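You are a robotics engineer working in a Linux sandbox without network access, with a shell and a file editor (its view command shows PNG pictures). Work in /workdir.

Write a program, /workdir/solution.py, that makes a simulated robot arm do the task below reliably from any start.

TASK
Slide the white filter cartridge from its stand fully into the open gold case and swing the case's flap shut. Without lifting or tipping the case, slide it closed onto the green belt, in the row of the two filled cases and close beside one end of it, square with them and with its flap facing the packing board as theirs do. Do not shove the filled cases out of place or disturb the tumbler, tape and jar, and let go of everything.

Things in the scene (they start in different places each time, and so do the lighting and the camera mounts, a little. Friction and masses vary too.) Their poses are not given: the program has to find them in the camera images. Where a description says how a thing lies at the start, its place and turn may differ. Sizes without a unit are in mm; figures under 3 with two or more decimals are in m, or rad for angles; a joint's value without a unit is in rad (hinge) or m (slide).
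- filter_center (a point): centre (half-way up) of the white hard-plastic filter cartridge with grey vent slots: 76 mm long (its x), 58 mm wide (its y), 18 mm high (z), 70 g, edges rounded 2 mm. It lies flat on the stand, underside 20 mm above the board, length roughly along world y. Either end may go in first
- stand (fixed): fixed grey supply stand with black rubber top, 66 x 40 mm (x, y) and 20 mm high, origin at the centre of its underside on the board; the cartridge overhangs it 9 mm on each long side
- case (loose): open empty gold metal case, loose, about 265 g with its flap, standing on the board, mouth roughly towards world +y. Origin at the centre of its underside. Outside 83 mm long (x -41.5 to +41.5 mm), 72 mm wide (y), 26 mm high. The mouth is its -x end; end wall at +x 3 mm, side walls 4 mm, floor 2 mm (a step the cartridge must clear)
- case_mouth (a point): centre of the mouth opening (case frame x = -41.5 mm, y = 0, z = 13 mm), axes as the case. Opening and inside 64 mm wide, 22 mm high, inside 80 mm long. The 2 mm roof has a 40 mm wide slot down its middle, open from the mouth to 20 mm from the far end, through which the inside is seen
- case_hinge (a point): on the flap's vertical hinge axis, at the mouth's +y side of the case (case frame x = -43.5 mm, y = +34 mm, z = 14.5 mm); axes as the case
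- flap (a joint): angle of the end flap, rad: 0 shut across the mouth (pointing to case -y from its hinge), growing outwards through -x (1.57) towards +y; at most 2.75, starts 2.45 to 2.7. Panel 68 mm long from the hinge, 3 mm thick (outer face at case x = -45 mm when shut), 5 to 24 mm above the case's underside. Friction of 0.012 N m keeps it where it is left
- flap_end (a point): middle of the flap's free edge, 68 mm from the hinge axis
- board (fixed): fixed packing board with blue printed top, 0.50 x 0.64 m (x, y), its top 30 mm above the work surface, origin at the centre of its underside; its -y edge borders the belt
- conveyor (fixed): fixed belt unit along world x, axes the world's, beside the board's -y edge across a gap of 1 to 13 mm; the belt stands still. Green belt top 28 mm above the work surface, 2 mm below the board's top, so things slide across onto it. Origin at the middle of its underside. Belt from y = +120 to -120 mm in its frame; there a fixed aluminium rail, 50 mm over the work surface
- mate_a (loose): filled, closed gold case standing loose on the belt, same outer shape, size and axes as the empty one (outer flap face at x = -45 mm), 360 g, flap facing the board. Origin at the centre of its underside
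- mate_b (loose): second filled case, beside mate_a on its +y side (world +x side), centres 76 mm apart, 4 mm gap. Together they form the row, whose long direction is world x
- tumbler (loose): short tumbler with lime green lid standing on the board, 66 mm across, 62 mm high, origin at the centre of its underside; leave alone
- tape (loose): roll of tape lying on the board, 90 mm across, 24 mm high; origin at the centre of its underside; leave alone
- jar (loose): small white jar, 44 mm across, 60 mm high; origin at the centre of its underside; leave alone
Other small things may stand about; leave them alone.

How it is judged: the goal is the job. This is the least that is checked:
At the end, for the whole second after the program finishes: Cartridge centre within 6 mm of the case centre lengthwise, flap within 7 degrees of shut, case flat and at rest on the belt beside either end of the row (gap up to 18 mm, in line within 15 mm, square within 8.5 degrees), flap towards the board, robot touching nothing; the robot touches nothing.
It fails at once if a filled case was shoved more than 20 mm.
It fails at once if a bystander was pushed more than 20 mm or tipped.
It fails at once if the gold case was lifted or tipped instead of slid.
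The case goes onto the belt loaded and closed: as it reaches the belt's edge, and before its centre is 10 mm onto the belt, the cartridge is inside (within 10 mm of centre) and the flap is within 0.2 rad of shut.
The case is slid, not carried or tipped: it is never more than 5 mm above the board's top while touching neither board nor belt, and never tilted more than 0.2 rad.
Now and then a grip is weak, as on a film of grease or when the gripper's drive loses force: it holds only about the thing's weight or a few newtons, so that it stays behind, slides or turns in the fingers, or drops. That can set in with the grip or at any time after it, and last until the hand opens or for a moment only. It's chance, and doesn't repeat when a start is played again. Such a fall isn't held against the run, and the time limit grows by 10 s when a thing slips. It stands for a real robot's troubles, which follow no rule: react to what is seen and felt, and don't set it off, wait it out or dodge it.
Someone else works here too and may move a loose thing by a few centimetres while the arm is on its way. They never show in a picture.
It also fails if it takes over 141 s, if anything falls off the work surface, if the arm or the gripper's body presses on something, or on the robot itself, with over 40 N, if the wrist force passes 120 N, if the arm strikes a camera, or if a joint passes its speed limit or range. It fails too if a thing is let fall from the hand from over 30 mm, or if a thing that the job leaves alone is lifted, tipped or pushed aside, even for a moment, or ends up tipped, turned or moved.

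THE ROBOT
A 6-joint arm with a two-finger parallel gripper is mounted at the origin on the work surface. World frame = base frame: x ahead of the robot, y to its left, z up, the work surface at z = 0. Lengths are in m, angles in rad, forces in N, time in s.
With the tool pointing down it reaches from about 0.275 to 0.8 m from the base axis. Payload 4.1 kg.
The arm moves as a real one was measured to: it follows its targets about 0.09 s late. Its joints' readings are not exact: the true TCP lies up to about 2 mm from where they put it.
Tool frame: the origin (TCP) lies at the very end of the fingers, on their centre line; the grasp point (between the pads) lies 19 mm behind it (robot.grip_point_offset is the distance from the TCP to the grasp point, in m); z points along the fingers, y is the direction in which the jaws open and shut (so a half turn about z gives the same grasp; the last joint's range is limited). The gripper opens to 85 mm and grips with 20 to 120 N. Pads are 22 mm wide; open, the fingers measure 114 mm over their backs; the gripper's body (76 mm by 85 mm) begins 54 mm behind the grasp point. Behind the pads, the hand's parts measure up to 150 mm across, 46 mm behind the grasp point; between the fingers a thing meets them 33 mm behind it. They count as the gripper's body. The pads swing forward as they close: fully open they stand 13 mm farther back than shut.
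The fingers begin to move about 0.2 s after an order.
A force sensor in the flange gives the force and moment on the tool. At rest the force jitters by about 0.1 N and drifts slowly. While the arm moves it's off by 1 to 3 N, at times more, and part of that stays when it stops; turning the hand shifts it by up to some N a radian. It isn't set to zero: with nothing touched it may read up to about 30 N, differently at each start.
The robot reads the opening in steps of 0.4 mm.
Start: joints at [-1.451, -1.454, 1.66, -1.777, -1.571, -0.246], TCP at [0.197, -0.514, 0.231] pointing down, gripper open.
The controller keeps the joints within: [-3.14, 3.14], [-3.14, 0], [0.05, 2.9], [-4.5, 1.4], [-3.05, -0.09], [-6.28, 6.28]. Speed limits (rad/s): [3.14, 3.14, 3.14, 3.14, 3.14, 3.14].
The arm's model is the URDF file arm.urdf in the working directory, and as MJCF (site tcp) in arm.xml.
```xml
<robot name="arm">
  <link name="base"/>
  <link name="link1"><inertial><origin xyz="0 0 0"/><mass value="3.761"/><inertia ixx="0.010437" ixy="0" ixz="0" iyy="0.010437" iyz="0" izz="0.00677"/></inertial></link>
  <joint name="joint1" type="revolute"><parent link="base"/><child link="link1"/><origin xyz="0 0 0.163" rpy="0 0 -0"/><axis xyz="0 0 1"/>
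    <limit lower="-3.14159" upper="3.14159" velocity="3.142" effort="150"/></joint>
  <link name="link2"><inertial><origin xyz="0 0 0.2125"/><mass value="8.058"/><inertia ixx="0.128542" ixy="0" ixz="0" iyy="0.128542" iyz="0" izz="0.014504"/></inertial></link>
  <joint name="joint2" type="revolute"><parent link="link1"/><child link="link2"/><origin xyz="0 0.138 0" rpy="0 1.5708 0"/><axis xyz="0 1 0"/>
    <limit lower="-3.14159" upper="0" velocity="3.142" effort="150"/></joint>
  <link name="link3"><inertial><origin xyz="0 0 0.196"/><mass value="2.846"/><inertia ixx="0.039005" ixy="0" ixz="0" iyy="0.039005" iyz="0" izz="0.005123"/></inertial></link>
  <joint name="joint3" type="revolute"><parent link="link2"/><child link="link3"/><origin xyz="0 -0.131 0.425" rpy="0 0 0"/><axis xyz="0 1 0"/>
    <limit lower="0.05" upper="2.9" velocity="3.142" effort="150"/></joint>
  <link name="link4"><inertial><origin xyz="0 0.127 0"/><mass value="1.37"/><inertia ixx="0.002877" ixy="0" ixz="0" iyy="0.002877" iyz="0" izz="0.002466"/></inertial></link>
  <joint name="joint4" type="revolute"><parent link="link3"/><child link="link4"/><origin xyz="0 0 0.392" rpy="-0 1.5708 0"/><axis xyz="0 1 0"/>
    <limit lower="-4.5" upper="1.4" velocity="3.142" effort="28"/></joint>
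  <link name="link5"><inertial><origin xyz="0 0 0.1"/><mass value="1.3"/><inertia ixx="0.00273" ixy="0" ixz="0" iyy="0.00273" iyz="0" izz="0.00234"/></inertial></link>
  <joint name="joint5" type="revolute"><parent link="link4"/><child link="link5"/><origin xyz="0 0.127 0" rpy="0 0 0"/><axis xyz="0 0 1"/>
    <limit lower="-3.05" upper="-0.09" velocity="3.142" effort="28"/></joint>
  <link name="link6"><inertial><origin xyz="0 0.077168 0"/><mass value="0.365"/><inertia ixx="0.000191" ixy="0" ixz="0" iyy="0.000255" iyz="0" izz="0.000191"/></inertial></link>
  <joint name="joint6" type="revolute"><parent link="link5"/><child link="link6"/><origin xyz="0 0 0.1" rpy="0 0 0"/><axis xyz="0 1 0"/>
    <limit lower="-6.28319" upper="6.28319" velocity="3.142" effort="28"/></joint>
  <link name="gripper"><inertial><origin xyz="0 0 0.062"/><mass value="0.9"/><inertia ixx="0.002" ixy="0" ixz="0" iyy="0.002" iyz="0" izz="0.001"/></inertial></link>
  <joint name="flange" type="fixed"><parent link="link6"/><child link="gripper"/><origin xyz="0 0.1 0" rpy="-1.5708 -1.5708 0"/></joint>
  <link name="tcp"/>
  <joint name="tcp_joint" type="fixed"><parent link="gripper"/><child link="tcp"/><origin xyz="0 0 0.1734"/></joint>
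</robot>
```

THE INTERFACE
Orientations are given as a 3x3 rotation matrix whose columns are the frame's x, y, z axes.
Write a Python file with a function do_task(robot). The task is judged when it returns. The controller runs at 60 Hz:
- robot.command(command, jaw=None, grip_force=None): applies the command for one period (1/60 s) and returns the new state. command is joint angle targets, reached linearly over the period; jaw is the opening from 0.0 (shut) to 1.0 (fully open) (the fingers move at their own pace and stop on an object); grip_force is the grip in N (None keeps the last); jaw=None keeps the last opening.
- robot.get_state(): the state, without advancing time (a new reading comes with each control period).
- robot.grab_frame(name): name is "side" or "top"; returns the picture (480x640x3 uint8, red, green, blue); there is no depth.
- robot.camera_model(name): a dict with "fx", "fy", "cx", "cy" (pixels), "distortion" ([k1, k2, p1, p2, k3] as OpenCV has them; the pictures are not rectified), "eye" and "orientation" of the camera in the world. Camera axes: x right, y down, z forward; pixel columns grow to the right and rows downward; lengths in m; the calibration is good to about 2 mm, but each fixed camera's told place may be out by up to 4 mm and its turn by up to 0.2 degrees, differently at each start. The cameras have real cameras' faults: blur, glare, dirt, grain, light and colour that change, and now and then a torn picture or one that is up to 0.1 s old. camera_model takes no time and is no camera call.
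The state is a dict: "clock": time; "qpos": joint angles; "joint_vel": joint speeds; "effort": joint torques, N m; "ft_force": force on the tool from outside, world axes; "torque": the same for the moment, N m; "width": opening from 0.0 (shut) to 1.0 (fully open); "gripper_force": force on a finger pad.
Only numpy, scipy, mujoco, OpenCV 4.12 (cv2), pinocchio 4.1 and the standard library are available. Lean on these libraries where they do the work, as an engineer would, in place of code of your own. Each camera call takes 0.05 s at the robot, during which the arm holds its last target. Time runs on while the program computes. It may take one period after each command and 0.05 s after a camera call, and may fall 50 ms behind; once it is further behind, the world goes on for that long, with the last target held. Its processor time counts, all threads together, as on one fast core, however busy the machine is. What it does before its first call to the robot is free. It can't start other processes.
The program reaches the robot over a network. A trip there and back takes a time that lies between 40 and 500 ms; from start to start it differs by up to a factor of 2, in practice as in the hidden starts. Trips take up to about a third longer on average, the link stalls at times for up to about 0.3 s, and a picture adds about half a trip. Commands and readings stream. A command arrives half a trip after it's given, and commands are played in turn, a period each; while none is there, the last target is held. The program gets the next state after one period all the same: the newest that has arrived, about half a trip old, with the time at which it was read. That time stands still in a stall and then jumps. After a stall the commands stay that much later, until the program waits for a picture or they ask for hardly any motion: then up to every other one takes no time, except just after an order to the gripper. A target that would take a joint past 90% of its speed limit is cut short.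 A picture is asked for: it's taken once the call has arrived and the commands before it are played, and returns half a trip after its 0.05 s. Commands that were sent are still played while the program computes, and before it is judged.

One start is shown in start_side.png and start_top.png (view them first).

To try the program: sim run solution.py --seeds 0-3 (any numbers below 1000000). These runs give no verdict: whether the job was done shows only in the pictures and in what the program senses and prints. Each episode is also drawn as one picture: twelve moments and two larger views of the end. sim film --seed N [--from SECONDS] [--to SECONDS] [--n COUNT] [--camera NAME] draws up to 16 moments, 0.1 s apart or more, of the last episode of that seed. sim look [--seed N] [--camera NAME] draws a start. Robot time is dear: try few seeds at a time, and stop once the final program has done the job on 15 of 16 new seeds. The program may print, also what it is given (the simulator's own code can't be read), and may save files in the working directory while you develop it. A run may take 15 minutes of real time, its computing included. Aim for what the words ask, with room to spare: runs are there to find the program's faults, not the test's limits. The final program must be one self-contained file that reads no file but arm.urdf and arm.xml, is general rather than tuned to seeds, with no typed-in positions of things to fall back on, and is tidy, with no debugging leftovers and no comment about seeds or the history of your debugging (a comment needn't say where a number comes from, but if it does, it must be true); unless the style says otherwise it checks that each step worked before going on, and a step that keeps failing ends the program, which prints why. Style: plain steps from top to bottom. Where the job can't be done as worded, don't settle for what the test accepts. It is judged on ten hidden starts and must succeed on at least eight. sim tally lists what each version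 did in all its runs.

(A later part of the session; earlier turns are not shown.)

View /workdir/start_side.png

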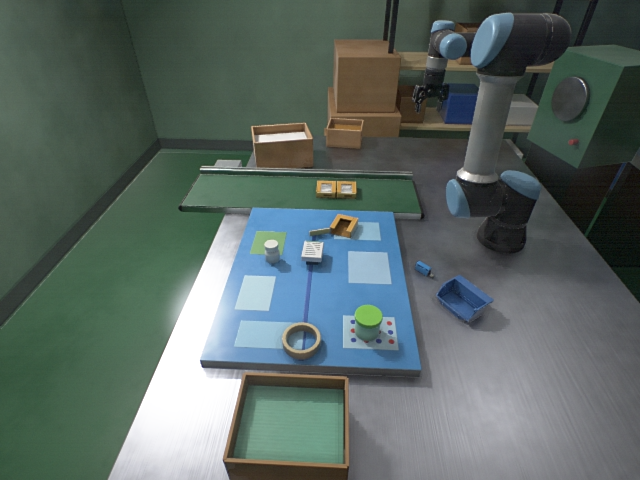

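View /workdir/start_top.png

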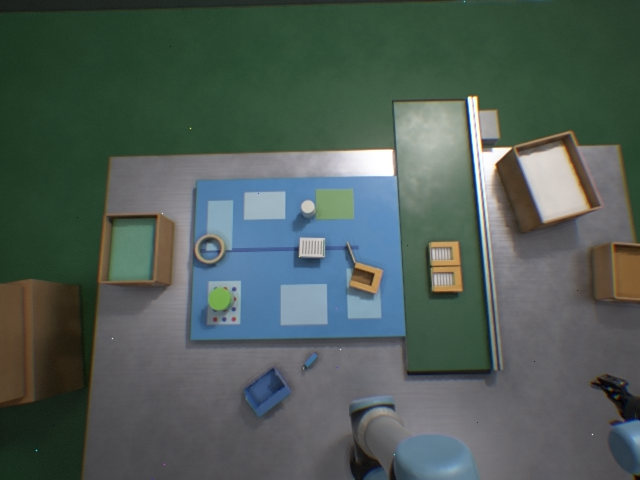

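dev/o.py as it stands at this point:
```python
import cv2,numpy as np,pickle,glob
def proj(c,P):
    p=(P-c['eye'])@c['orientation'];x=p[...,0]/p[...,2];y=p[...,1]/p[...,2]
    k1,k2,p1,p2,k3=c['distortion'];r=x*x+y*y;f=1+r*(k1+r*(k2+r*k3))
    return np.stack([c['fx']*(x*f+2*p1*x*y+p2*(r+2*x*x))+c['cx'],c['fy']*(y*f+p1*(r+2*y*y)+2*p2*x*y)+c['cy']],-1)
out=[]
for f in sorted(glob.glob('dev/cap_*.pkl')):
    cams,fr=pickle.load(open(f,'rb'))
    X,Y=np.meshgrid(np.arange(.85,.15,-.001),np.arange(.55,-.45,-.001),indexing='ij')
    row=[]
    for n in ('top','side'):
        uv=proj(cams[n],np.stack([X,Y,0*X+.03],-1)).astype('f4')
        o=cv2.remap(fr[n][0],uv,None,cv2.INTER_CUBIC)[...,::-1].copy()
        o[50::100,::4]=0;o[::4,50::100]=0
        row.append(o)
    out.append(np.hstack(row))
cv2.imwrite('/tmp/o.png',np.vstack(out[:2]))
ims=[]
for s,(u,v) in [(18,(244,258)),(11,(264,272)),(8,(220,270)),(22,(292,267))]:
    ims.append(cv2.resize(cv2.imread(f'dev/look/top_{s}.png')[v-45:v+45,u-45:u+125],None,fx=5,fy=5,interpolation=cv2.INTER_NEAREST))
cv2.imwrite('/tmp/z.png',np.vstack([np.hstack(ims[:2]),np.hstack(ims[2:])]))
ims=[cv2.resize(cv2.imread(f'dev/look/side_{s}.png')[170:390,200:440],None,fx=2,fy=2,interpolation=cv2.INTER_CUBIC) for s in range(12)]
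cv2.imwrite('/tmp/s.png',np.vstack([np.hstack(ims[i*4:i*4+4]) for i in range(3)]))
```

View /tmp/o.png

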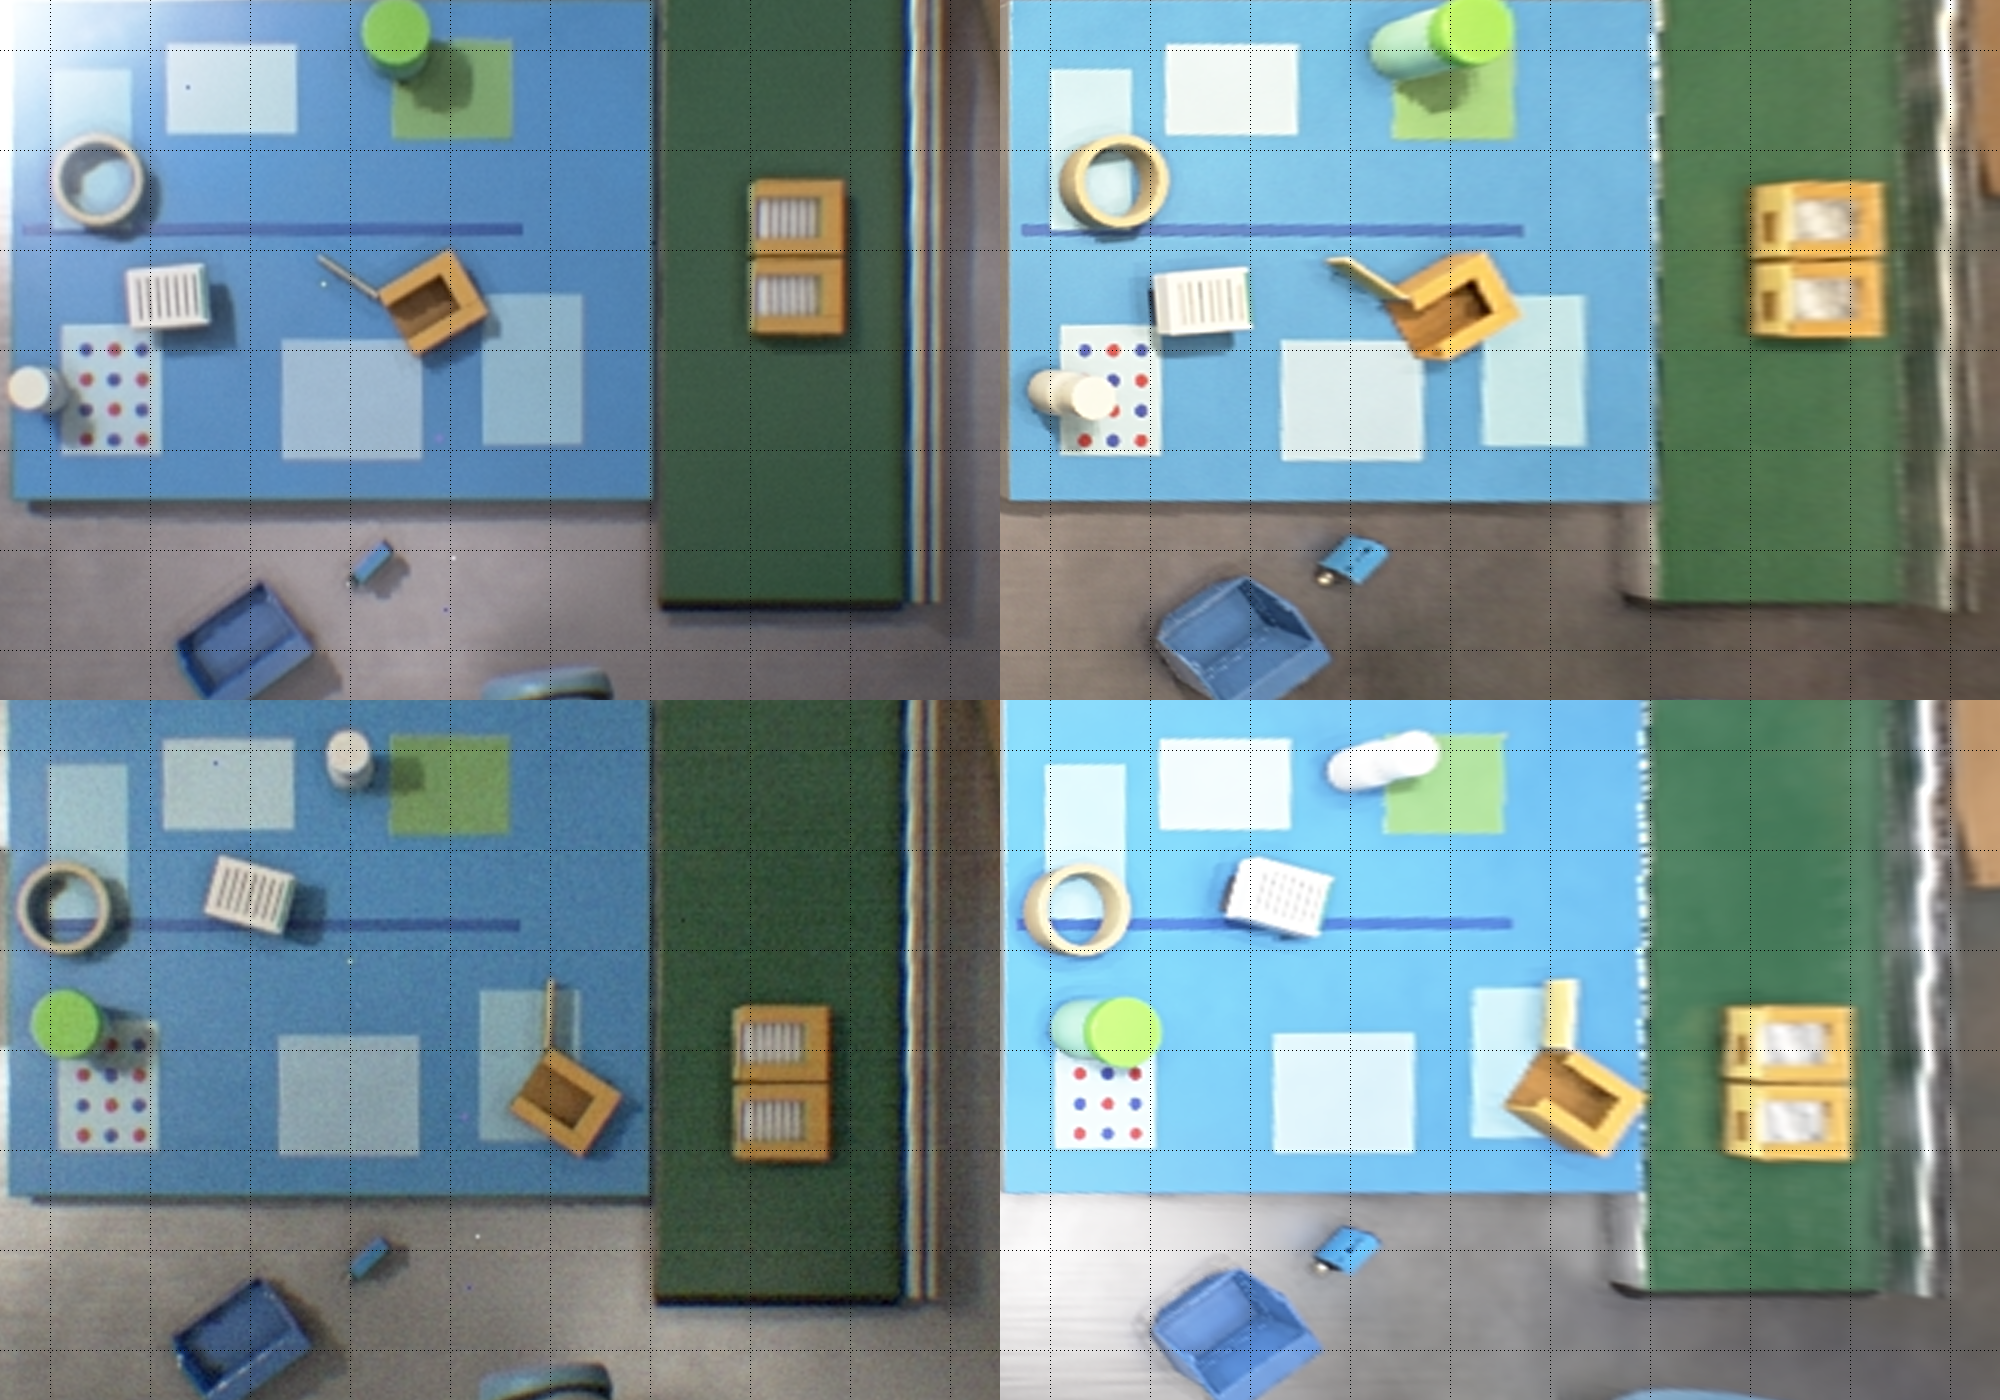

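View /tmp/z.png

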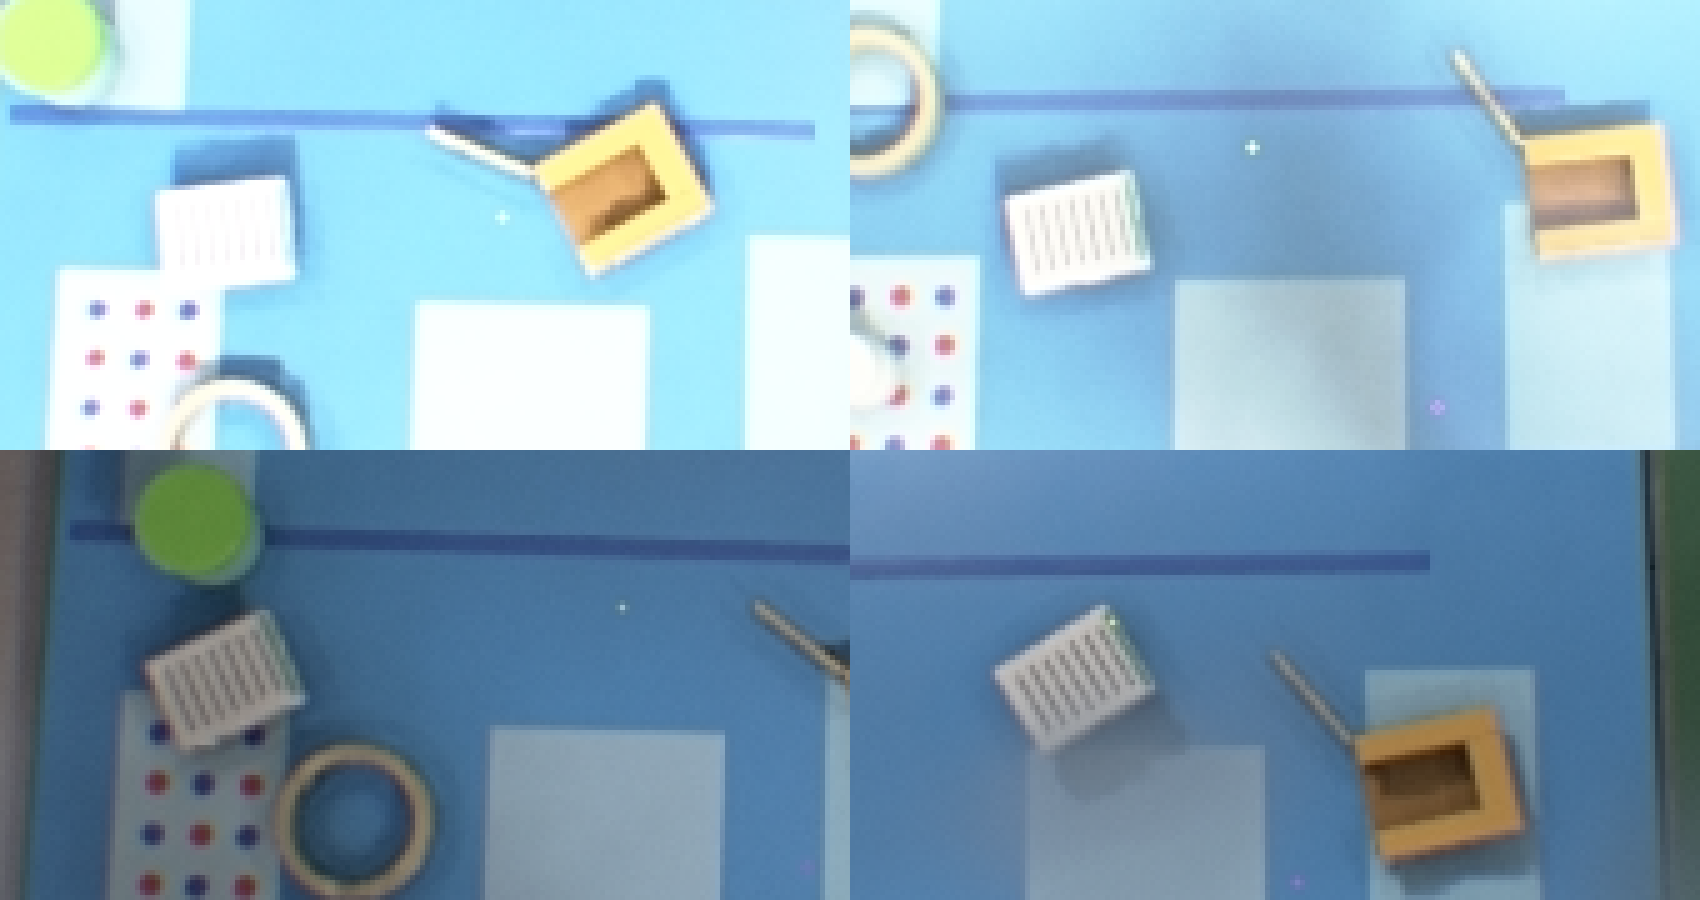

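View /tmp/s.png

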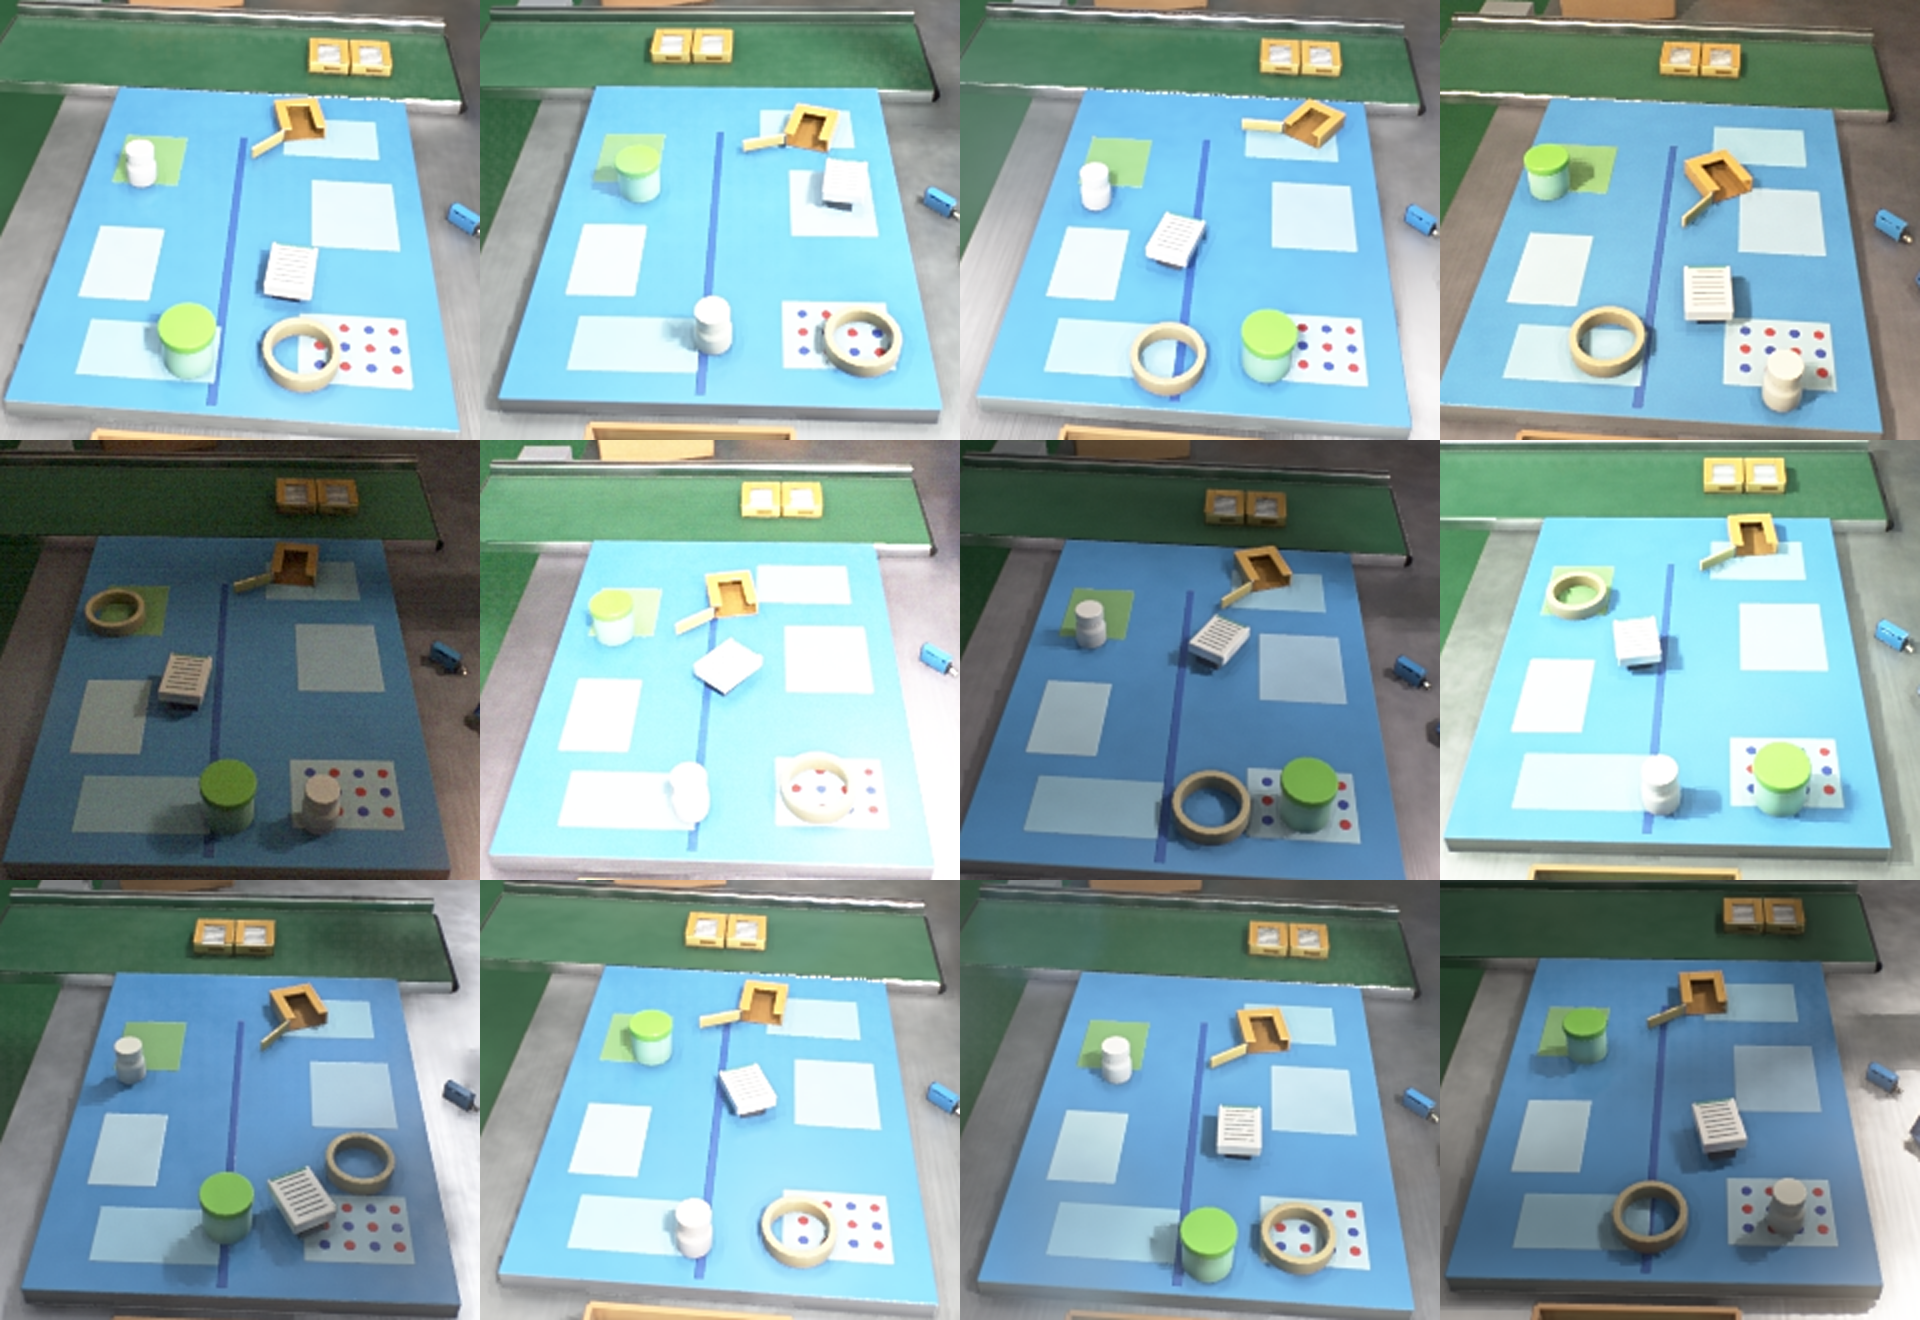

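```bash
cd /workdir; for s in $(seq 24 63); do p=$(sim look --seed $s --camera top | awk '{print $2}'); mv $p dev/look/top_$s.png; done
cat > dev/vision.py <<'E'
import cv2
import numpy as np
from scipy.ndimage import map_coordinates
from scipy.optimize import minimize
from typing import NamedTuple

cv2.setNumThreads(1)
MM = 1e-3
BOARD_Z, BELT_Z = 0.030, 0.028

def rot2(a):
    c, s = np.cos(a), np.sin(a)
    return np.array([[c, -s], [s, c]])

def gold(im): return im[..., 0] - im[..., 2]
def blue(im): return im[..., 2] - im[..., 0]
def lime(im): return im[..., 1] - im[..., 2]
def white(im): return im.min(axis=-1)

def edge(a, b, wall=0.0, weight=1.0):
    a, b = np.array(a, float), np.array(b, float)
    length = np.linalg.norm(b - a)
    n = max(int(length / 2), 1)
    points = a + np.outer((np.arange(n) + 0.5) / n, b - a)
    normal = rot2(np.pi / 2) @ (b - a) / length
    return np.c_[points * MM, np.tile([*normal * weight, wall * MM], (n, 1))]

def outline(corners, wall=0.0):
    return np.vstack([edge(a, b, wall) for a, b in zip(corners, corners[1:] + corners[:1])])

def box(hx, hy, wall=0.0):
    return outline([(-hx, -hy), (hx, -hy), (hx, hy), (-hx, hy)], wall)

def ring(radius):
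    a = np.linspace(0, 2 * np.pi, 48, endpoint=False)
    out = np.c_[np.cos(a), np.sin(a)]
    return np.c_[abs(radius) * MM * out, -np.sign(radius) * out, 0 * a]

PITCH=8.3
def vents(half):
    return np.vstack([np.vstack([edge((x - 2, -half), (x - 2, half), weight=0.4),
                                 edge((x + 2, half), (x + 2, -half), weight=0.4)]) for x in PITCH * np.arange(-3, 4)])

class Shape(NamedTuple):
    colour: object
    edges: np.ndarray

ROOF = np.vstack([edge((-41.5, -36), (41.5, -36), 26), edge((41.5, -36), (41.5, 36), 26), edge((41.5, 36), (-41.5, 36), 26),
                  edge((-41.5, 20), (21.5, 20)), edge((21.5, 20), (21.5, -20)), edge((21.5, -20), (-41.5, -20))])
OPEN_CASE = Shape(gold, np.vstack([ROOF, edge((-41.5, 36), (-41.5, -36), 26)]))
SHUT_CASE = Shape(gold, np.vstack([ROOF, edge((-45, 34), (-45, -34), 21)]))
CARTRIDGE = Shape(white, np.vstack([box(38, 29, 18), vents(20)]))
BOARD = Shape(blue, box(250, 320))
BYST = {"tumbler": (Shape(lime, ring(33)), 0.033, 0.062), "jar": (Shape(white, ring(20)), 0.022, 0.060),
        "tape": (Shape(gold, np.vstack([ring(45), ring(-37)])), 0.045, 0.024)}

class View:
    def __init__(self, image, model):
        self.image = image.astype(np.float32); self.model = model

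    def project(self, points):
        m = self.model
        p = (points - m["eye"]) @ m["orientation"]
        x, y = p[..., 0] / p[..., 2], p[..., 1] / p[..., 2]
        k1, k2, p1, p2, k3 = m["distortion"]
        r = x * x + y * y
        f = 1 + r * (k1 + r * (k2 + r * k3))
        return np.stack([m["fx"] * (x * f + 2 * p1 * x * y + p2 * (r + 2 * x * x)) + m["cx"],
                         m["fy"] * (y * f + p1 * (r + 2 * y * y) + 2 * p2 * x * y) + m["cy"]], -1)

    def sample(self, points):
        return cv2.remap(self.image, self.project(points).astype(np.float32), None, cv2.INTER_CUBIC, borderMode=cv2.BORDER_REPLICATE)

    def match(self, shape, origin, reach, yaws, axes=np.eye(3), step=1.5 * MM, allowed=None):
        origin = np.asarray(origin, float)
        eye = (self.model["eye"] - origin) @ axes
        pts, normals, wall = shape.edges[:, :2], shape.edges[:, 2:4], shape.edges[:, 4]
        size = int((np.linalg.norm(pts, axis=1).max() + wall.max() * np.linalg.norm(eye[:2]) / eye[2]) / step) + 6
        half = np.round(np.broadcast_to(reach, 2) / step).astype(int) + size
        u, v = np.meshgrid(*(np.arange(-h, h + 1) * step for h in half), indexing="ij")
        flat = shape.colour(self.sample(origin + np.stack([u, v], -1) @ axes[:, :2].T))
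        grad = np.stack([cv2.Sobel(flat, -1, 0, 1), cv2.Sobel(flat, -1, 1, 0)], -1)
        strength = np.linalg.norm(grad, axis=-1, keepdims=True)
        unit = grad / np.hypot(strength, np.float32(np.clip(2*np.percentile(strength, 30), 10, 60)))
        total = np.linalg.norm(normals, axis=1).sum()

        def placed(x, y, yaw):
            p, n = pts @ rot2(yaw).T, normals @ rot2(yaw).T
            sight = eye[:2] - p - (x, y)
            facing = np.sum(sight * n, axis=1) < 0
            foot = p + sight * (facing * wall / (eye[2] + wall))[:, None]
            return np.vstack([p, foot]) / step, np.vstack([n, n]) / (2 * total)

        def agreement(field, x, y, yaw):
            p, n = placed(x, y, yaw)
            at = (p + half + np.array([x, y]) / step).T
            return sum(map_coordinates(field[..., k], at, order=1) @ n[:, k] for k in (0, 1))

        best = (-np.inf,)
        for yaw in yaws:
            p, n = placed(0, 0, yaw)
            kernel = np.zeros((2 * size + 1, 2 * size + 1, 2), np.float32)
            np.add.at(kernel, tuple((np.round(p).astype(int) + size).T), n)
            scores = cv2.matchTemplate(unit, kernel, cv2.TM_CCORR)
            if allowed is not None:
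                scores[~allowed(origin[0] + u[size:-size, size:-size], origin[1] + v[size:-size, size:-size])] = -1
            at = np.unravel_index(scores.argmax(), scores.shape)
            best = max(best, (scores[at], u[size:, size:][at], v[size:, size:][at], yaw))
        start = np.array(best[1:])
        simplex = start + np.vstack([np.zeros(3), np.diag([step, step, step / (size * step)])])
        fit = minimize(lambda p: -agreement(grad, *p), start, method="Nelder-Mead",
                       options=dict(initial_simplex=simplex, xatol=2e-4, fatol=0.05)).x
        return fit, agreement(unit, *fit)
E
cat > dev/tv.py <<'E'
import sys,pickle,glob,time; sys.path.insert(0,'dev')
from vision import *
caps=[pickle.load(open(f,'rb')) for f in sorted(glob.glob('dev/cap_*.pkl'))]
def survey(v):
    out={}
    x,y=np.meshgrid(np.arange(0.2,1.0,.01),np.arange(-.6,.8,.01))
    P=np.stack([x,y,0*x+BOARD_Z],-1); b=blue(v.sample(P)); m=b>0.5*np.percentile(b,95)
    c=np.median(P[m],axis=0)
    f,s=v.match(BOARD,c,0.1,[0],step=3*MM); B=c[:2]+f[:2]; out['board']=(np.r_[B,f[2]],s,BOARD,BOARD_Z)
    def g(name,shape,c,z,reach,yaws,**k):
        f,s=v.match(shape,[*c,z],reach,yaws,**k); out[name]=(np.r_[c+f[:2],f[2]],s,shape,z); return out[name][0]
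    Y=np.radians(np.arange(-140,-39,5))
    g('case',OPEN_CASE,B,.056,(.25,.32),Y,step=2*MM)
    g('cart',CARTRIDGE,B,.068,(.25,.32),Y,step=2*MM)
    a=g('a',SHUT_CASE,B-(0,.447),.054,(.3,.1),[-np.pi/2],step=2*MM)
    g('b',SHUT_CASE,B-(0,.447),.054,(.3,.1),[-np.pi/2],step=2*MM,allowed=lambda x,y:np.hypot(x-a[0],y-a[1])>.06)
    for n,(sh,r,h) in BYST.items(): g(n,sh,B,.03+h,(.26,.33),[0],step=2*MM)
    return out
def draw(v,out):
    im=cv2.resize(v.image[150:370,170:500].astype('u1')[...,::-1],None,fx=2,fy=2,interpolation=cv2.INTER_CUBIC)
    for n,(p,s,sh,z) in out.items():
        P=sh.edges[:,:2]@rot2(p[2]).T+p[:2]
        for u in (v.project(np.c_[P,0*P[:,0]+z])-(170,150))*2+.5: 
            if 0<=u[1]<439 and 0<=u[0]<659: im[int(round(u[1])),int(round(u[0]))]=(0,0,255)
    return im
if __name__=='__main__':
    np.set_printoptions(precision=1,suppress=True,linewidth=200)
    for cams,fr in caps:
        for im in fr['top']:
            t=time.process_time();v=View(im,cams['top']);o=survey(v)
            print(' '.join(f"{n}{p*[1e3,1e3,57.3]}{s:.2f}" for n,(p,s,_,_) in o.items() if n in('board','case','cart','a','b')),round(time.process_time()-t,2))
        vs=View(fr['side'][0],cams['side'])
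        r=[]
        for n in ('board','case','cart','a'):
            p,s,sh,z=o[n]; f,s=vs.match(sh,[*p[:2],z],.04,p[2]+np.radians([-10,-5,0,5,10] if n!='board' else [0]),step=3*MM if n=='board' else 1.5*MM); r.append(f"{n}{(f-[0,0,p[2]])*[1e3,1e3,57.3]}{s:.2f}")
        print('   side',*r)
        p=o['cart'][0]; u,w=np.meshgrid(np.arange(-42,42.1,1),np.arange(-15,15),indexing='ij')
        P=np.stack([u,w],-1)*MM@rot2(p[2]).T+p[:2]
        print(white(v.sample(np.dstack([P,0*u+.068]))).mean(1).round().astype(int))
E
python3 dev/tv.py
```

```text
board[601.5 219.    0. ]0.95 case[545.1 117.9 -59.3]0.96 cart[549.8 374.9 -85.6]0.79 a[ 551.5 -242.5  -90. ]0.88 b[ 629.  -243.1  -87.9]0.78 0.49
board[601.5 219.5   0.1]0.94 case[545.1 117.9 -59. ]0.96 cart[549.7 374.8 -85.8]0.79 a[ 551.5 -244.   -90. ]0.87 b[ 629.2 -243.1  -88.4]0.78 0.48
board[601.6 219.    0. ]0.95 case[545.1 117.9 -59.2]0.96 cart[549.7 374.8 -85.6]0.79 a[ 551.6 -242.5  -90. ]0.88 b[ 629.1 -243.2  -87.9]0.77 0.48
   side board[-1.2  1.  -0. ]0.95 case[-0.8 -0.2 -0.3]0.85 cart[-0.9  1.4  0.4]0.77 a[-1.5 -1.  -0. ]0.87
[122 135 148 163 185 203 219 232 234 231 227 223 216 202 185 175 179 197 216 225 224 215 202 184 173 179 197 217 226 226 218 203 185 173 179 199 218 226 225 217 201 181 170 178 199 219 228 227 217
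 199 178 166 176 198 218 227 227 218 199 178 168 178 200 219 227 226 216 197 175 163 171 191 200 193 176 155 138 127 115 108 104  95  84  73  65]
board[607. 223.   0.]0.99 case[ 446.8  -12.5 -123.5]0.96 cart[ 647.9  295.4 -105.2]0.78 a[ 505.  -228.5  -90. ]0.88 b[ 427.  -228.5  -90. ]0.88 0.48
board[607. 223.  -0.]0.99 case[ 447.   -12.5 -123.5]0.96 cart[ 647.9  295.5 -105.1]0.77 a[ 505.  -228.5  -90. ]0.88 b[ 427.  -228.5  -90. ]0.88 0.49
board[607. 223.  -0.]0.99 case[ 446.9  -12.6 -123.6]0.96 cart[ 647.9  295.4 -105.1]0.77 a[ 505.  -228.5  -90. ]0.88 b[ 427.  -228.5  -90. ]0.88 0.49
   side board[0.1 2.8 0.2]0.96 case[3.  8.  0.2]0.87 cart[ 0.9  5.  -0.1]0.74 a[ 3.3 11.8 -0.4]0.87
[ 97 107 123 143 165 184 195 200 201 200 197 191 182 168 155 150 155 168 181 189 189 180 166 151 144 149 163 179 189 191 183 169 155 148 153 166 180 189 190 183 169 154 145 148 161 176 187 189 181
 167 152 143 145 158 174 184 187 180 167 151 142 146 160 176 187 188 181 168 153 145 148 161 174 178 168 150 131 117 108 104 100  91  78  61  47]
board[603.  222.5  -0.2]0.99 case[535.   -9.  -79.3]0.96 cart[541.2 347.7 -96. ]0.77 a[ 405.7 -221.9  -92. ]0.82 b[ 483. -223.  -90.]0.88 0.49
board[603.1 222.5  -0.2]0.99 case[535.1  -9.  -79.3]0.96 cart[541.2 347.7 -96. ]0.77 a[ 405.7 -221.9  -92. ]0.81 b[ 483.1 -223.   -90. ]0.88 0.47
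board[603.  222.6  -0.2]0.99 case[535.   -9.  -79.3]0.96 cart[541.2 347.7 -96. ]0.77 a[ 405.6 -221.9  -92.1]0.82 b[ 483.  -222.9  -90. ]0.88 0.49
   side board[-5.   1.   0.2]0.96 case[-3.5  2.5 -0.9]0.73 cart[-4.7  1.  -0.5]0.76 a[-2.7  7.   1.6]0.73
[ 85  89  96 106 117 127 135 139 140 140 138 134 127 120 114 114 119 127 135 139 138 132 124 117 116 120 128 137 142 141 136 128 121 119 123 132 141 145 144 137 129 121 118 122 132 143 148 146 140
 130 120 116 120 131 143 150 149 143 132 122 117 122 134 145 151 149 142 130 118 112 115 125 132 130 119 104  90  82  76  73  70  63  53  43  33]
board[596. 228.  -0.]0.99 case[ 467.7   42.3 -105.9]0.96 cart[427.8 192.4 -97.9]0.77 a[ 642.  -219.5  -90.1]0.88 b[ 720.  -219.5  -90. ]0.72 0.49
board[596. 228.  -0.]0.99 case[ 467.7   42.3 -105.9]0.96 cart[427.9 192.5 -98. ]0.77 a[ 642.4 -219.2  -90.7]0.88 b[ 720.  -219.5  -90. ]0.72 0.49
board[596. 228.   0.]0.99 case[ 467.7   42.3 -105.9]0.96 cart[427.9 192.5 -97.9]0.77 a[ 642.  -219.5  -90. ]0.88 b[ 720.  -219.5  -90. ]0.72 0.49
   side board[ 3.9 -5.1 -0. ]0.99 case[ 4.1 -6.6 -1.1]0.66 cart[ 3.8 -5.  -1.6]0.61 a[ 3.3 -3.5 -0.4]0.76
[182 185 192 201 214 226 235 241 244 244 244 244 238 225 209 200 204 219 236 245 246 238 223 205 195 201 219 237 246 248 240 225 208 198 204 221 238 247 248 239 223 205 196 203 221 238 247 247 238
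 220 202 195 203 221 237 246 247 239 223 208 201 207 222 237 245 245 237 222 205 197 202 216 229 230 215 190 165 151 147 145 136 122 109 103 103]
```

```bash
cd /workdir; sed -i 's/PITCH=8.3/PITCH=9/; s/at, order=1)/at, order=3, prefilter=False)/' dev/vision.py
cat > dev/tl.py <<'E'
import sys; sys.path.insert(0,'dev')
from tv import *
np.set_printoptions(precision=0,suppress=True,linewidth=200)
cam=dict(caps[0][0]['top']); cam['eye']=np.array([.4,.135,1.205])
from scipy.spatial.transform import Rotation as Ro
cam['orientation']=Ro.from_matrix([c[0]['top']['orientation'] for c in caps]).mean().as_matrix()
ims=[]
for s in range(64):
    v=View(cv2.imread(f'dev/look/top_{s}.png')[...,::-1],cam);o=survey(v);ims.append(draw(v,o)[::1,::1])
    c=o['cart'][0];B=o['board'][0]
    rel={n:(o[n][0][:2]-c[:2])@rot2(c[2])*1e3 for n in BYST}
    n=min(rel,key=lambda n:np.linalg.norm(rel[n])-BYST[n][1]*1e3)
    print(s,' '.join(f"{n}{s:.2f}" for n,(p,s,_,_) in o.items()),'case',(o['case'][0]-B+[.6,.22,0])*[1e3,1e3,57.3],'cart',(c-B+[.6,.22,0])*[1e3,1e3,57.3],n,rel[n],round(np.linalg.norm(rel[n])-BYST[n][1]*1e3),'row',((o['a'][0]+o['b'][0])/2-B+[.6,.22,0])[:2]*1e3)
pickle.dump(ims,open('/tmp/ims.pkl','wb'))
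E
python3 dev/tl.py; python3 dev/tv.py | grep -v '^\[\|^ [0-9]' | awk 'NR%4==1||NR%4==0'
```

```text
0 board0.94 case0.96 cart0.89 a0.84 b0.87 tumbler0.99 jar0.97 tape0.94 case [534. -15. -79.] cart [537. 347. -96.] tape [-116.  -28.] 74 row [ 444. -233.]
1 board0.99 case0.96 cart0.86 a0.88 b0.71 tumbler0.99 jar0.93 tape0.85 case [ 477.   34. -106.] cart [435. 182. -98.] tape [-268.  -40.] 225 row [ 696. -221.]
2 board0.99 case0.95 cart0.89 a0.88 b0.89 tumbler0.99 jar0.97 tape0.97 case [ 439.  -13. -123.] cart [ 642.  289. -105.] jar [ 58. 150.] 139 row [ 455. -224.]
3 board0.93 case0.96 cart0.87 a0.87 b0.76 tumbler0.99 jar0.98 tape0.96 case [540. 122. -59.] cart [549. 377. -85.] tape [-63. 122.] 92 row [ 579. -240.]
4 board0.92 case0.96 cart0.86 a0.84 b0.89 tumbler1.00 jar0.96 tape0.85 case [503.  -6. -97.] cart [661. 274. -98.] tape [136. 138.] 149 row [ 453. -223.]
5 board0.99 case0.96 cart0.90 a0.87 b0.86 tumbler0.99 jar0.99 tape0.89 case [597.  66. -79.] cart [ 591.  249. -130.] tumbler [-40. 198.] 169 row [ 518. -236.]
6 board0.99 case0.96 cart0.88 a0.86 b0.83 tumbler0.99 jar0.95 tape0.96 case [502. -22. -70.] cart [ 567.  183. -118.] jar [-76. 177.] 170 row [ 532. -221.]
7 board0.99 case0.97 cart0.91 a0.88 b0.89 tumbler0.99 jar0.99 tape0.91 case [481. -31. -84.] cart [656. 246. -79.] tape [136.  79.] 112 row [ 486. -230.]
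8 board0.99 case0.96 cart0.86 a0.91 b0.74 tumbler0.99 jar0.97 tape0.99 case [520.   6. -70.] cart [533. 423. -63.] tumbler [24. 89.] 59 row [ 631. -217.]
9 board0.98 case0.94 cart0.85 a0.85 b0.72 tumbler0.99 jar0.96 tape0.85 case [569.   5. -95.] cart [580. 236. -66.] tumbler [148.  95.] 144 row [ 652. -219.]
10 board0.95 case0.95 cart0.89 a0.83 b0.88 tumbler0.99 jar0.99 tape0.85 case [518.  61. -79.] cart [555. 301. -89.] tape [-159.  -74.] 130 row [ 464. -223.]
11 board0.97 case0.85 cart0.87 a0.88 b0.84 tumbler0.96 jar0.90 tape0.84 case [561.  12. -84.] cart [533. 319. -78.] tape [-113.  108.] 111 row [ 451. -238.]
12 board0.99 case0.96 cart0.87 a0.87 b0.89 tumbler0.99 jar0.97 tape0.97 case [513. 108. -66.] cart [ 420.  315. -107.] tumbler [-161.   -8.] 128 row [ 481. -226.]
13 board0.97 case0.95 cart0.88 a0.86 b0.85 tumbler0.99 jar0.98 tape0.81 case [499.  64. -66.] cart [525. 336. -86.] tape [-148.  -33.] 107 row [ 511. -234.]
14 board0.96 case0.96 cart0.85 a0.89 b0.66 tumbler0.99 jar0.98 tape0.99 case [452. 111. -79.] cart [421. 408. -81.] jar [-88.  52.] 80 row [ 652. -230.]
15 board0.98 case0.96 cart0.85 a0.89 b0.89 tumbler0.99 jar0.99 tape0.96 case [544. 161. -99.] cart [504. 394. -75.] tumbler [-93. -31.] 65 row [ 443. -214.]
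16 board0.84 case0.96 cart0.85 a0.86 b0.86 tumbler0.99 jar0.94 tape0.89 case [520.  77. -77.] cart [510. 317. -97.] jar [-145.  -15.] 124 row [ 540. -230.]
17 board0.99 case0.96 cart0.87 a0.86 b0.86 tumbler1.00 jar0.99 tape0.97 case [503. -31. -96.] cart [ 454.  428. -115.] tumbler [-81.  73.] 75 row [ 526. -242.]
18 board0.96 case0.53 cart0.68 a0.85 b0.87 tumbler0.99 jar0.74 tape0.78 case [578. 147. -61.] cart [546. 381. -82.] tape [ -10. -130.] 86 row [ 449. -211.]
19 board0.95 case0.95 cart0.88 a0.89 b0.84 tumbler0.99 jar0.98 tape0.96 case [542. -41. -94.] cart [601. 313. -72.] jar [-134.    1.] 112 row [ 454. -225.]
20 board0.99 case0.96 cart0.84 a0.86 b0.78 tumbler0.99 jar0.99 tape0.94 case [511.  81. -90.] cart [ 507.  343. -121.] tape [ -86. -100.] 87 row [ 574. -229.]
21 board0.95 case0.96 cart0.91 a0.89 b0.90 tumbler0.99 jar0.99 tape0.93 case [592. -12. -78.] cart [ 564.  164. -111.] tumbler [-38. 237.] 207 row [ 467. -231.]
22 board0.98 case0.96 cart0.90 a0.86 b0.78 tumbler1.00 jar0.99 tape0.91 case [486.  26. -78.] cart [546. 239. -59.] tape [-232.   31.] 189 row [ 615. -244.]
23 board0.97 case0.96 cart0.81 a0.88 b0.88 tumbler0.99 jar0.97 tape0.97 case [613.  85. -79.] cart [453. 443. -63.] tape [127.  15.] 83 row [ 457. -220.]
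24 board0.99 case0.96 cart0.91 a0.88 b0.80 tumbler0.99 jar0.93 tape0.98 case [481. 187. -55.] cart [405. 373. -96.] tumbler [-97.  36.] 71 row [ 559. -230.]
25 board0.80 case0.96 cart0.86 a0.87 b0.82 tumbler0.99 jar0.99 tape0.93 case [ 548.  -17. -105.] cart [561. 306. -79.] tape [-126.   39.] 87 row [ 547. -249.]
26 board0.99 case0.95 cart0.86 a0.86 b0.74 tumbler0.99 jar0.98 tape0.96 case [483. 157. -81.] cart [440. 420. -65.] tape [ 55. 148.] 113 row [ 613. -219.]
27 board0.99 case0.96 cart0.89 a0.88 b0.86 tumbler1.00 jar0.97 tape0.94 case [595. 161. -69.] cart [547. 327. -99.] tumbler [-130.   56.] 109 row [ 512. -217.]
28 board0.92 case0.96 cart0.89 a0.89 b0.90 tumbler0.99 jar0.97 tape0.93 case [490. 132. -48.] cart [ 529.  333. -126.] tumbler [ -67. -128.] 112 row [ 442. -232.]
29 board0.98 case0.96 cart0.88 a0.88 b0.88 tumbler1.00 jar0.98 tape0.97 case [582. 128. -68.] cart [509. 412. -44.] jar [ 44. 108.] 95 row [ 516. -247.]
30 board0.95 case0.96 cart0.85 a0.83 b0.84 tumbler0.99 jar0.98 tape0.95 case [ 530.   69. -106.] cart [539. 435. -74.] tape [ 38. 104.] 66 row [ 607. -227.]
31 board0.96 case0.95 cart0.82 a0.87 b0.79 tumbler0.99 jar0.91 tape0.95 case [ 532.  119. -109.] cart [485. 273. -95.] tape [-211.  121.] 198 row [ 553. -224.]
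32 board0.97 case0.96 cart0.91 a0.87 b0.85 tumbler0.99 jar0.98 tape0.96 case [470. 145. -67.] cart [613. 191. -93.] tape [ 15. 168.] 124 row [ 532. -231.]
33 board0.92 case0.96 cart0.89 a0.86 b0.85 tumbler1.00 jar0.98 tape0.98 case [538.  79. -90.] cart [502. 393. -81.] tumbler [-42.  91.] 67 row [ 496. -233.]
34 board0.97 case0.96 cart0.88 a0.90 b0.77 tumbler0.98 jar0.92 tape0.97 case [554.  31. -63.] cart [529. 195. -87.] tumbler [ 44. 206.] 177 row [ 599. -216.]
35 board0.99 case0.96 cart0.85 a0.87 b0.70 tumbler0.99 jar0.94 tape0.97 case [425. 123. -97.] cart [ 394.  346. -100.] jar [-130.  107.] 146 row [ 697. -245.]
36 board0.95 case0.96 cart0.84 a0.90 b0.83 tumbler0.99 jar0.99 tape0.99 case [461.  57. -88.] cart [513. 413. -69.] tape [-29. 119.] 78 row [ 535. -228.]
37 board0.99 case0.96 cart0.91 a0.87 b0.76 tumbler1.00 jar0.97 tape0.91 case [594. 118. -67.] cart [ 570.  269. -123.] tumbler [-185.  -59.] 161 row [ 632. -233.]
38 board0.99 case0.96 cart0.86 a0.89 b0.74 tumbler1.00 jar0.99 tape0.96 case [400. 144. -87.] cart [579. 396. -72.] tape [-107.  -61.] 78 row [ 595. -222.]
39 board0.71 case0.95 cart0.83 a0.87 b0.82 tumbler0.99 jar0.99 tape0.96 case [604.  73. -87.] cart [504. 420. -89.] tape [ 47. 115.] 80 row [ 520. -227.]
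40 board0.99 case0.96 cart0.90 a0.87 b0.88 tumbler0.99 jar0.98 tape0.95 case [ 468.  -13. -110.] cart [ 423.  300. -112.] tumbler [-160.   -1.] 127 row [ 461. -223.]
41 board0.99 case0.96 cart0.89 a0.88 b0.73 tumbler1.00 jar0.99 tape0.96 case [523. 164. -95.] cart [ 605.  373. -119.] tumbler [ -21. -103.] 72 row [ 656. -224.]
42 board0.99 case0.96 cart0.89 a0.89 b0.73 tumbler0.99 jar0.99 tape0.98 case [ 568.   12. -102.] cart [589. 226. -71.] tape [-223.   90.] 195 row [ 606. -241.]
43 board0.93 case0.96 cart0.90 a0.86 b0.71 tumbler0.99 jar0.98 tape0.98 case [ 605.  -45. -100.] cart [414. 382. -96.] tumbler [-99.  52.] 79 row [ 655. -243.]
44 board0.99 case0.96 cart0.87 a0.89 b0.72 tumbler0.99 jar0.97 tape0.89 case [500. 138. -83.] cart [ 516.  403. -100.] tape [ -35. -107.] 67 row [ 704. -236.]
45 board0.99 case0.66 cart0.75 a0.66 b0.60 tumbler1.00 jar0.89 tape0.95 case [497. 154. -67.] cart [477. 431. -97.] tumbler [ 24. 124.] 93 row [ 654. -234.]
46 board0.99 case0.96 cart0.86 a0.88 b0.74 tumbler1.00 jar0.97 tape0.94 case [541. 194. -72.] cart [ 404.  271. -114.] tumbler [-192.    8.] 159 row [ 604. -222.]
47 board0.94 case0.96 cart0.90 a0.86 b0.86 tumbler0.99 jar0.99 tape0.94 case [ 594.    3. -100.] cart [ 397.  223. -129.] tumbler [-243.  -52.] 215 row [ 472. -227.]
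48 board0.99 case0.96 cart0.89 a0.88 b0.75 tumbler0.99 jar0.99 tape0.98 case [488.  94. -81.] cart [ 551.  410. -115.] tumbler [ -13. -109.] 77 row [ 609. -230.]
49 board0.98 case0.96 cart0.90 a0.87 b0.77 tumbler0.99 jar0.99 tape0.95 case [548. -36. -83.] cart [ 589.  211. -124.] jar [-65. 132.] 125 row [ 611. -225.]
50 board0.90 case0.96 cart0.84 a0.88 b0.71 tumbler0.99 jar0.97 tape0.98 case [ 504.   55. -107.] cart [422. 358. -63.] tumbler [-86. 112.] 108 row [ 698. -240.]
51 board0.99 case0.96 cart0.85 a0.87 b0.89 tumbler0.99 jar0.97 tape0.98 case [ 463.  131. -102.] cart [455. 420. -77.] tape [-29. 127.] 86 row [ 489. -219.]
52 board0.99 case0.96 cart0.85 a0.87 b0.91 tumbler0.99 jar0.95 tape0.95 case [ 568.  -39. -106.] cart [500. 246. -96.] tape [-210.  -91.] 184 row [ 443. -228.]
53 board0.98 case0.96 cart0.86 a0.87 b0.72 tumbler0.99 jar0.95 tape0.98 case [586.  36. -80.] cart [ 573.  234. -101.] tumbler [ 23. 171.] 140 row [ 691. -237.]
54 board0.91 case0.77 cart0.84 a0.89 b0.80 tumbler0.99 jar0.89 tape0.97 case [544.  47. -93.] cart [622. 315. -80.] jar [-170.  -31.] 151 row [ 592. -237.]
55 board0.97 case0.95 cart0.89 a0.83 b0.86 tumbler0.99 jar0.97 tape0.92 case [ 506.  -27. -104.] cart [ 602.  239. -109.] jar [-22. 166.] 146 row [ 493. -214.]
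56 board0.99 case0.93 cart0.82 a0.82 b0.74 tumbler0.99 jar0.96 tape0.88 case [554. 132. -71.] cart [437. 359. -73.] jar [-90.  86.] 103 row [ 640. -227.]
57 board0.99 case0.96 cart0.89 a0.88 b0.86 tumbler0.99 jar0.92 tape0.96 case [592.  17. -91.] cart [ 395.  341. -102.] jar [-99.  47.] 88 row [ 532. -234.]
58 board0.98 case0.95 cart0.89 a0.88 b0.85 tumbler0.99 jar0.98 tape0.84 case [448. 210. -72.] cart [634. 286. -92.] tumbler [-167.  -12.] 135 row [ 487. -212.]
59 board0.83 case0.96 cart0.90 a0.87 b0.86 tumbler0.99 jar0.99 tape0.98 case [604.  94. -64.] cart [ 432.  164. -115.] jar [-287.  -85.] 277 row [ 527. -235.]
60 board0.93 case0.96 cart0.88 a0.87 b0.73 tumbler0.99 jar0.97 tape0.96 case [463. 140. -73.] cart [634. 284. -92.] tape [ 93. 121.] 108 row [ 688. -228.]
61 board0.99 case0.95 cart0.90 a0.86 b0.73 tumbler0.99 jar0.98 tape0.93 case [538. 153. -65.] cart [ 424.  335. -101.] tumbler [-140.   16.] 108 row [ 621. -227.]
62 board0.99 case0.96 cart0.90 a0.90 b0.86 tumbler0.99 jar0.91 tape0.90 case [605.  17. -92.] cart [607. 310. -70.] jar [-135.   84.] 137 row [ 518. -218.]
63 board0.83 case0.97 cart0.88 a0.88 b0.83 tumbler0.99 jar0.99 tape0.99 case [515. -37. -89.] cart [503. 397. -64.] tape [   9. -111.] 66 row [ 574. -234.]
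board[601.6 219.    0. ]0.94 case[545.1 117.9 -59.2]0.96 cart[549.6 374.9 -85.7]0.88 a[ 551.2 -243.4  -90.4]0.87 b[ 629.2 -243.1  -88.7]0.78 0.47
   side board[-1.5  1.  -0. ]0.95 case[-0.8 -0.2 -0.4]0.85 cart[-0.8  1.2  0.5]0.90 a[-1.3 -0.4  0.2]0.87
board[606.2 222.6  -0. ]0.99 case[ 446.8  -12.5 -123.5]0.96 cart[ 647.8  295.4 -105.2]0.89 a[ 426.8 -228.   -90.8]0.86 b[ 505.5 -227.9  -90.1]0.88 0.46
   side board[0.8 3.  0.1]0.96 case[3.  8.1 0.1]0.87 cart[0.9 4.9 0. ]0.81 a[ 4.2 12.1 -0.2]0.80
board[603.  222.5  -0.2]0.99 case[535.1  -9.  -79.3]0.96 cart[541.2 347.9 -96.1]0.89 a[ 405.5 -221.9  -91.4]0.83 b[ 483.4 -222.4  -90.1]0.88 0.47
   side board[-4.7  0.1  0.2]0.96 case[-3.5  2.4 -1. ]0.74 cart[-4.8  0.8 -0.2]0.85 a[-2.4  6.5  0.9]0.74
board[596.2 227.4  -0. ]0.99 case[ 467.7   42.3 -105.9]0.96 cart[427.9 192.5 -98.2]0.87 a[ 642.4 -218.8  -90.4]0.88 b[ 720.3 -218.8  -89.1]0.72 0.5
   side board[ 3.3 -5.7 -0. ]0.99 case[ 4.  -6.4 -1.1]0.66 cart[ 3.7 -5.  -1.3]0.67 a[ 2.7 -4.5 -0.3]0.76
```

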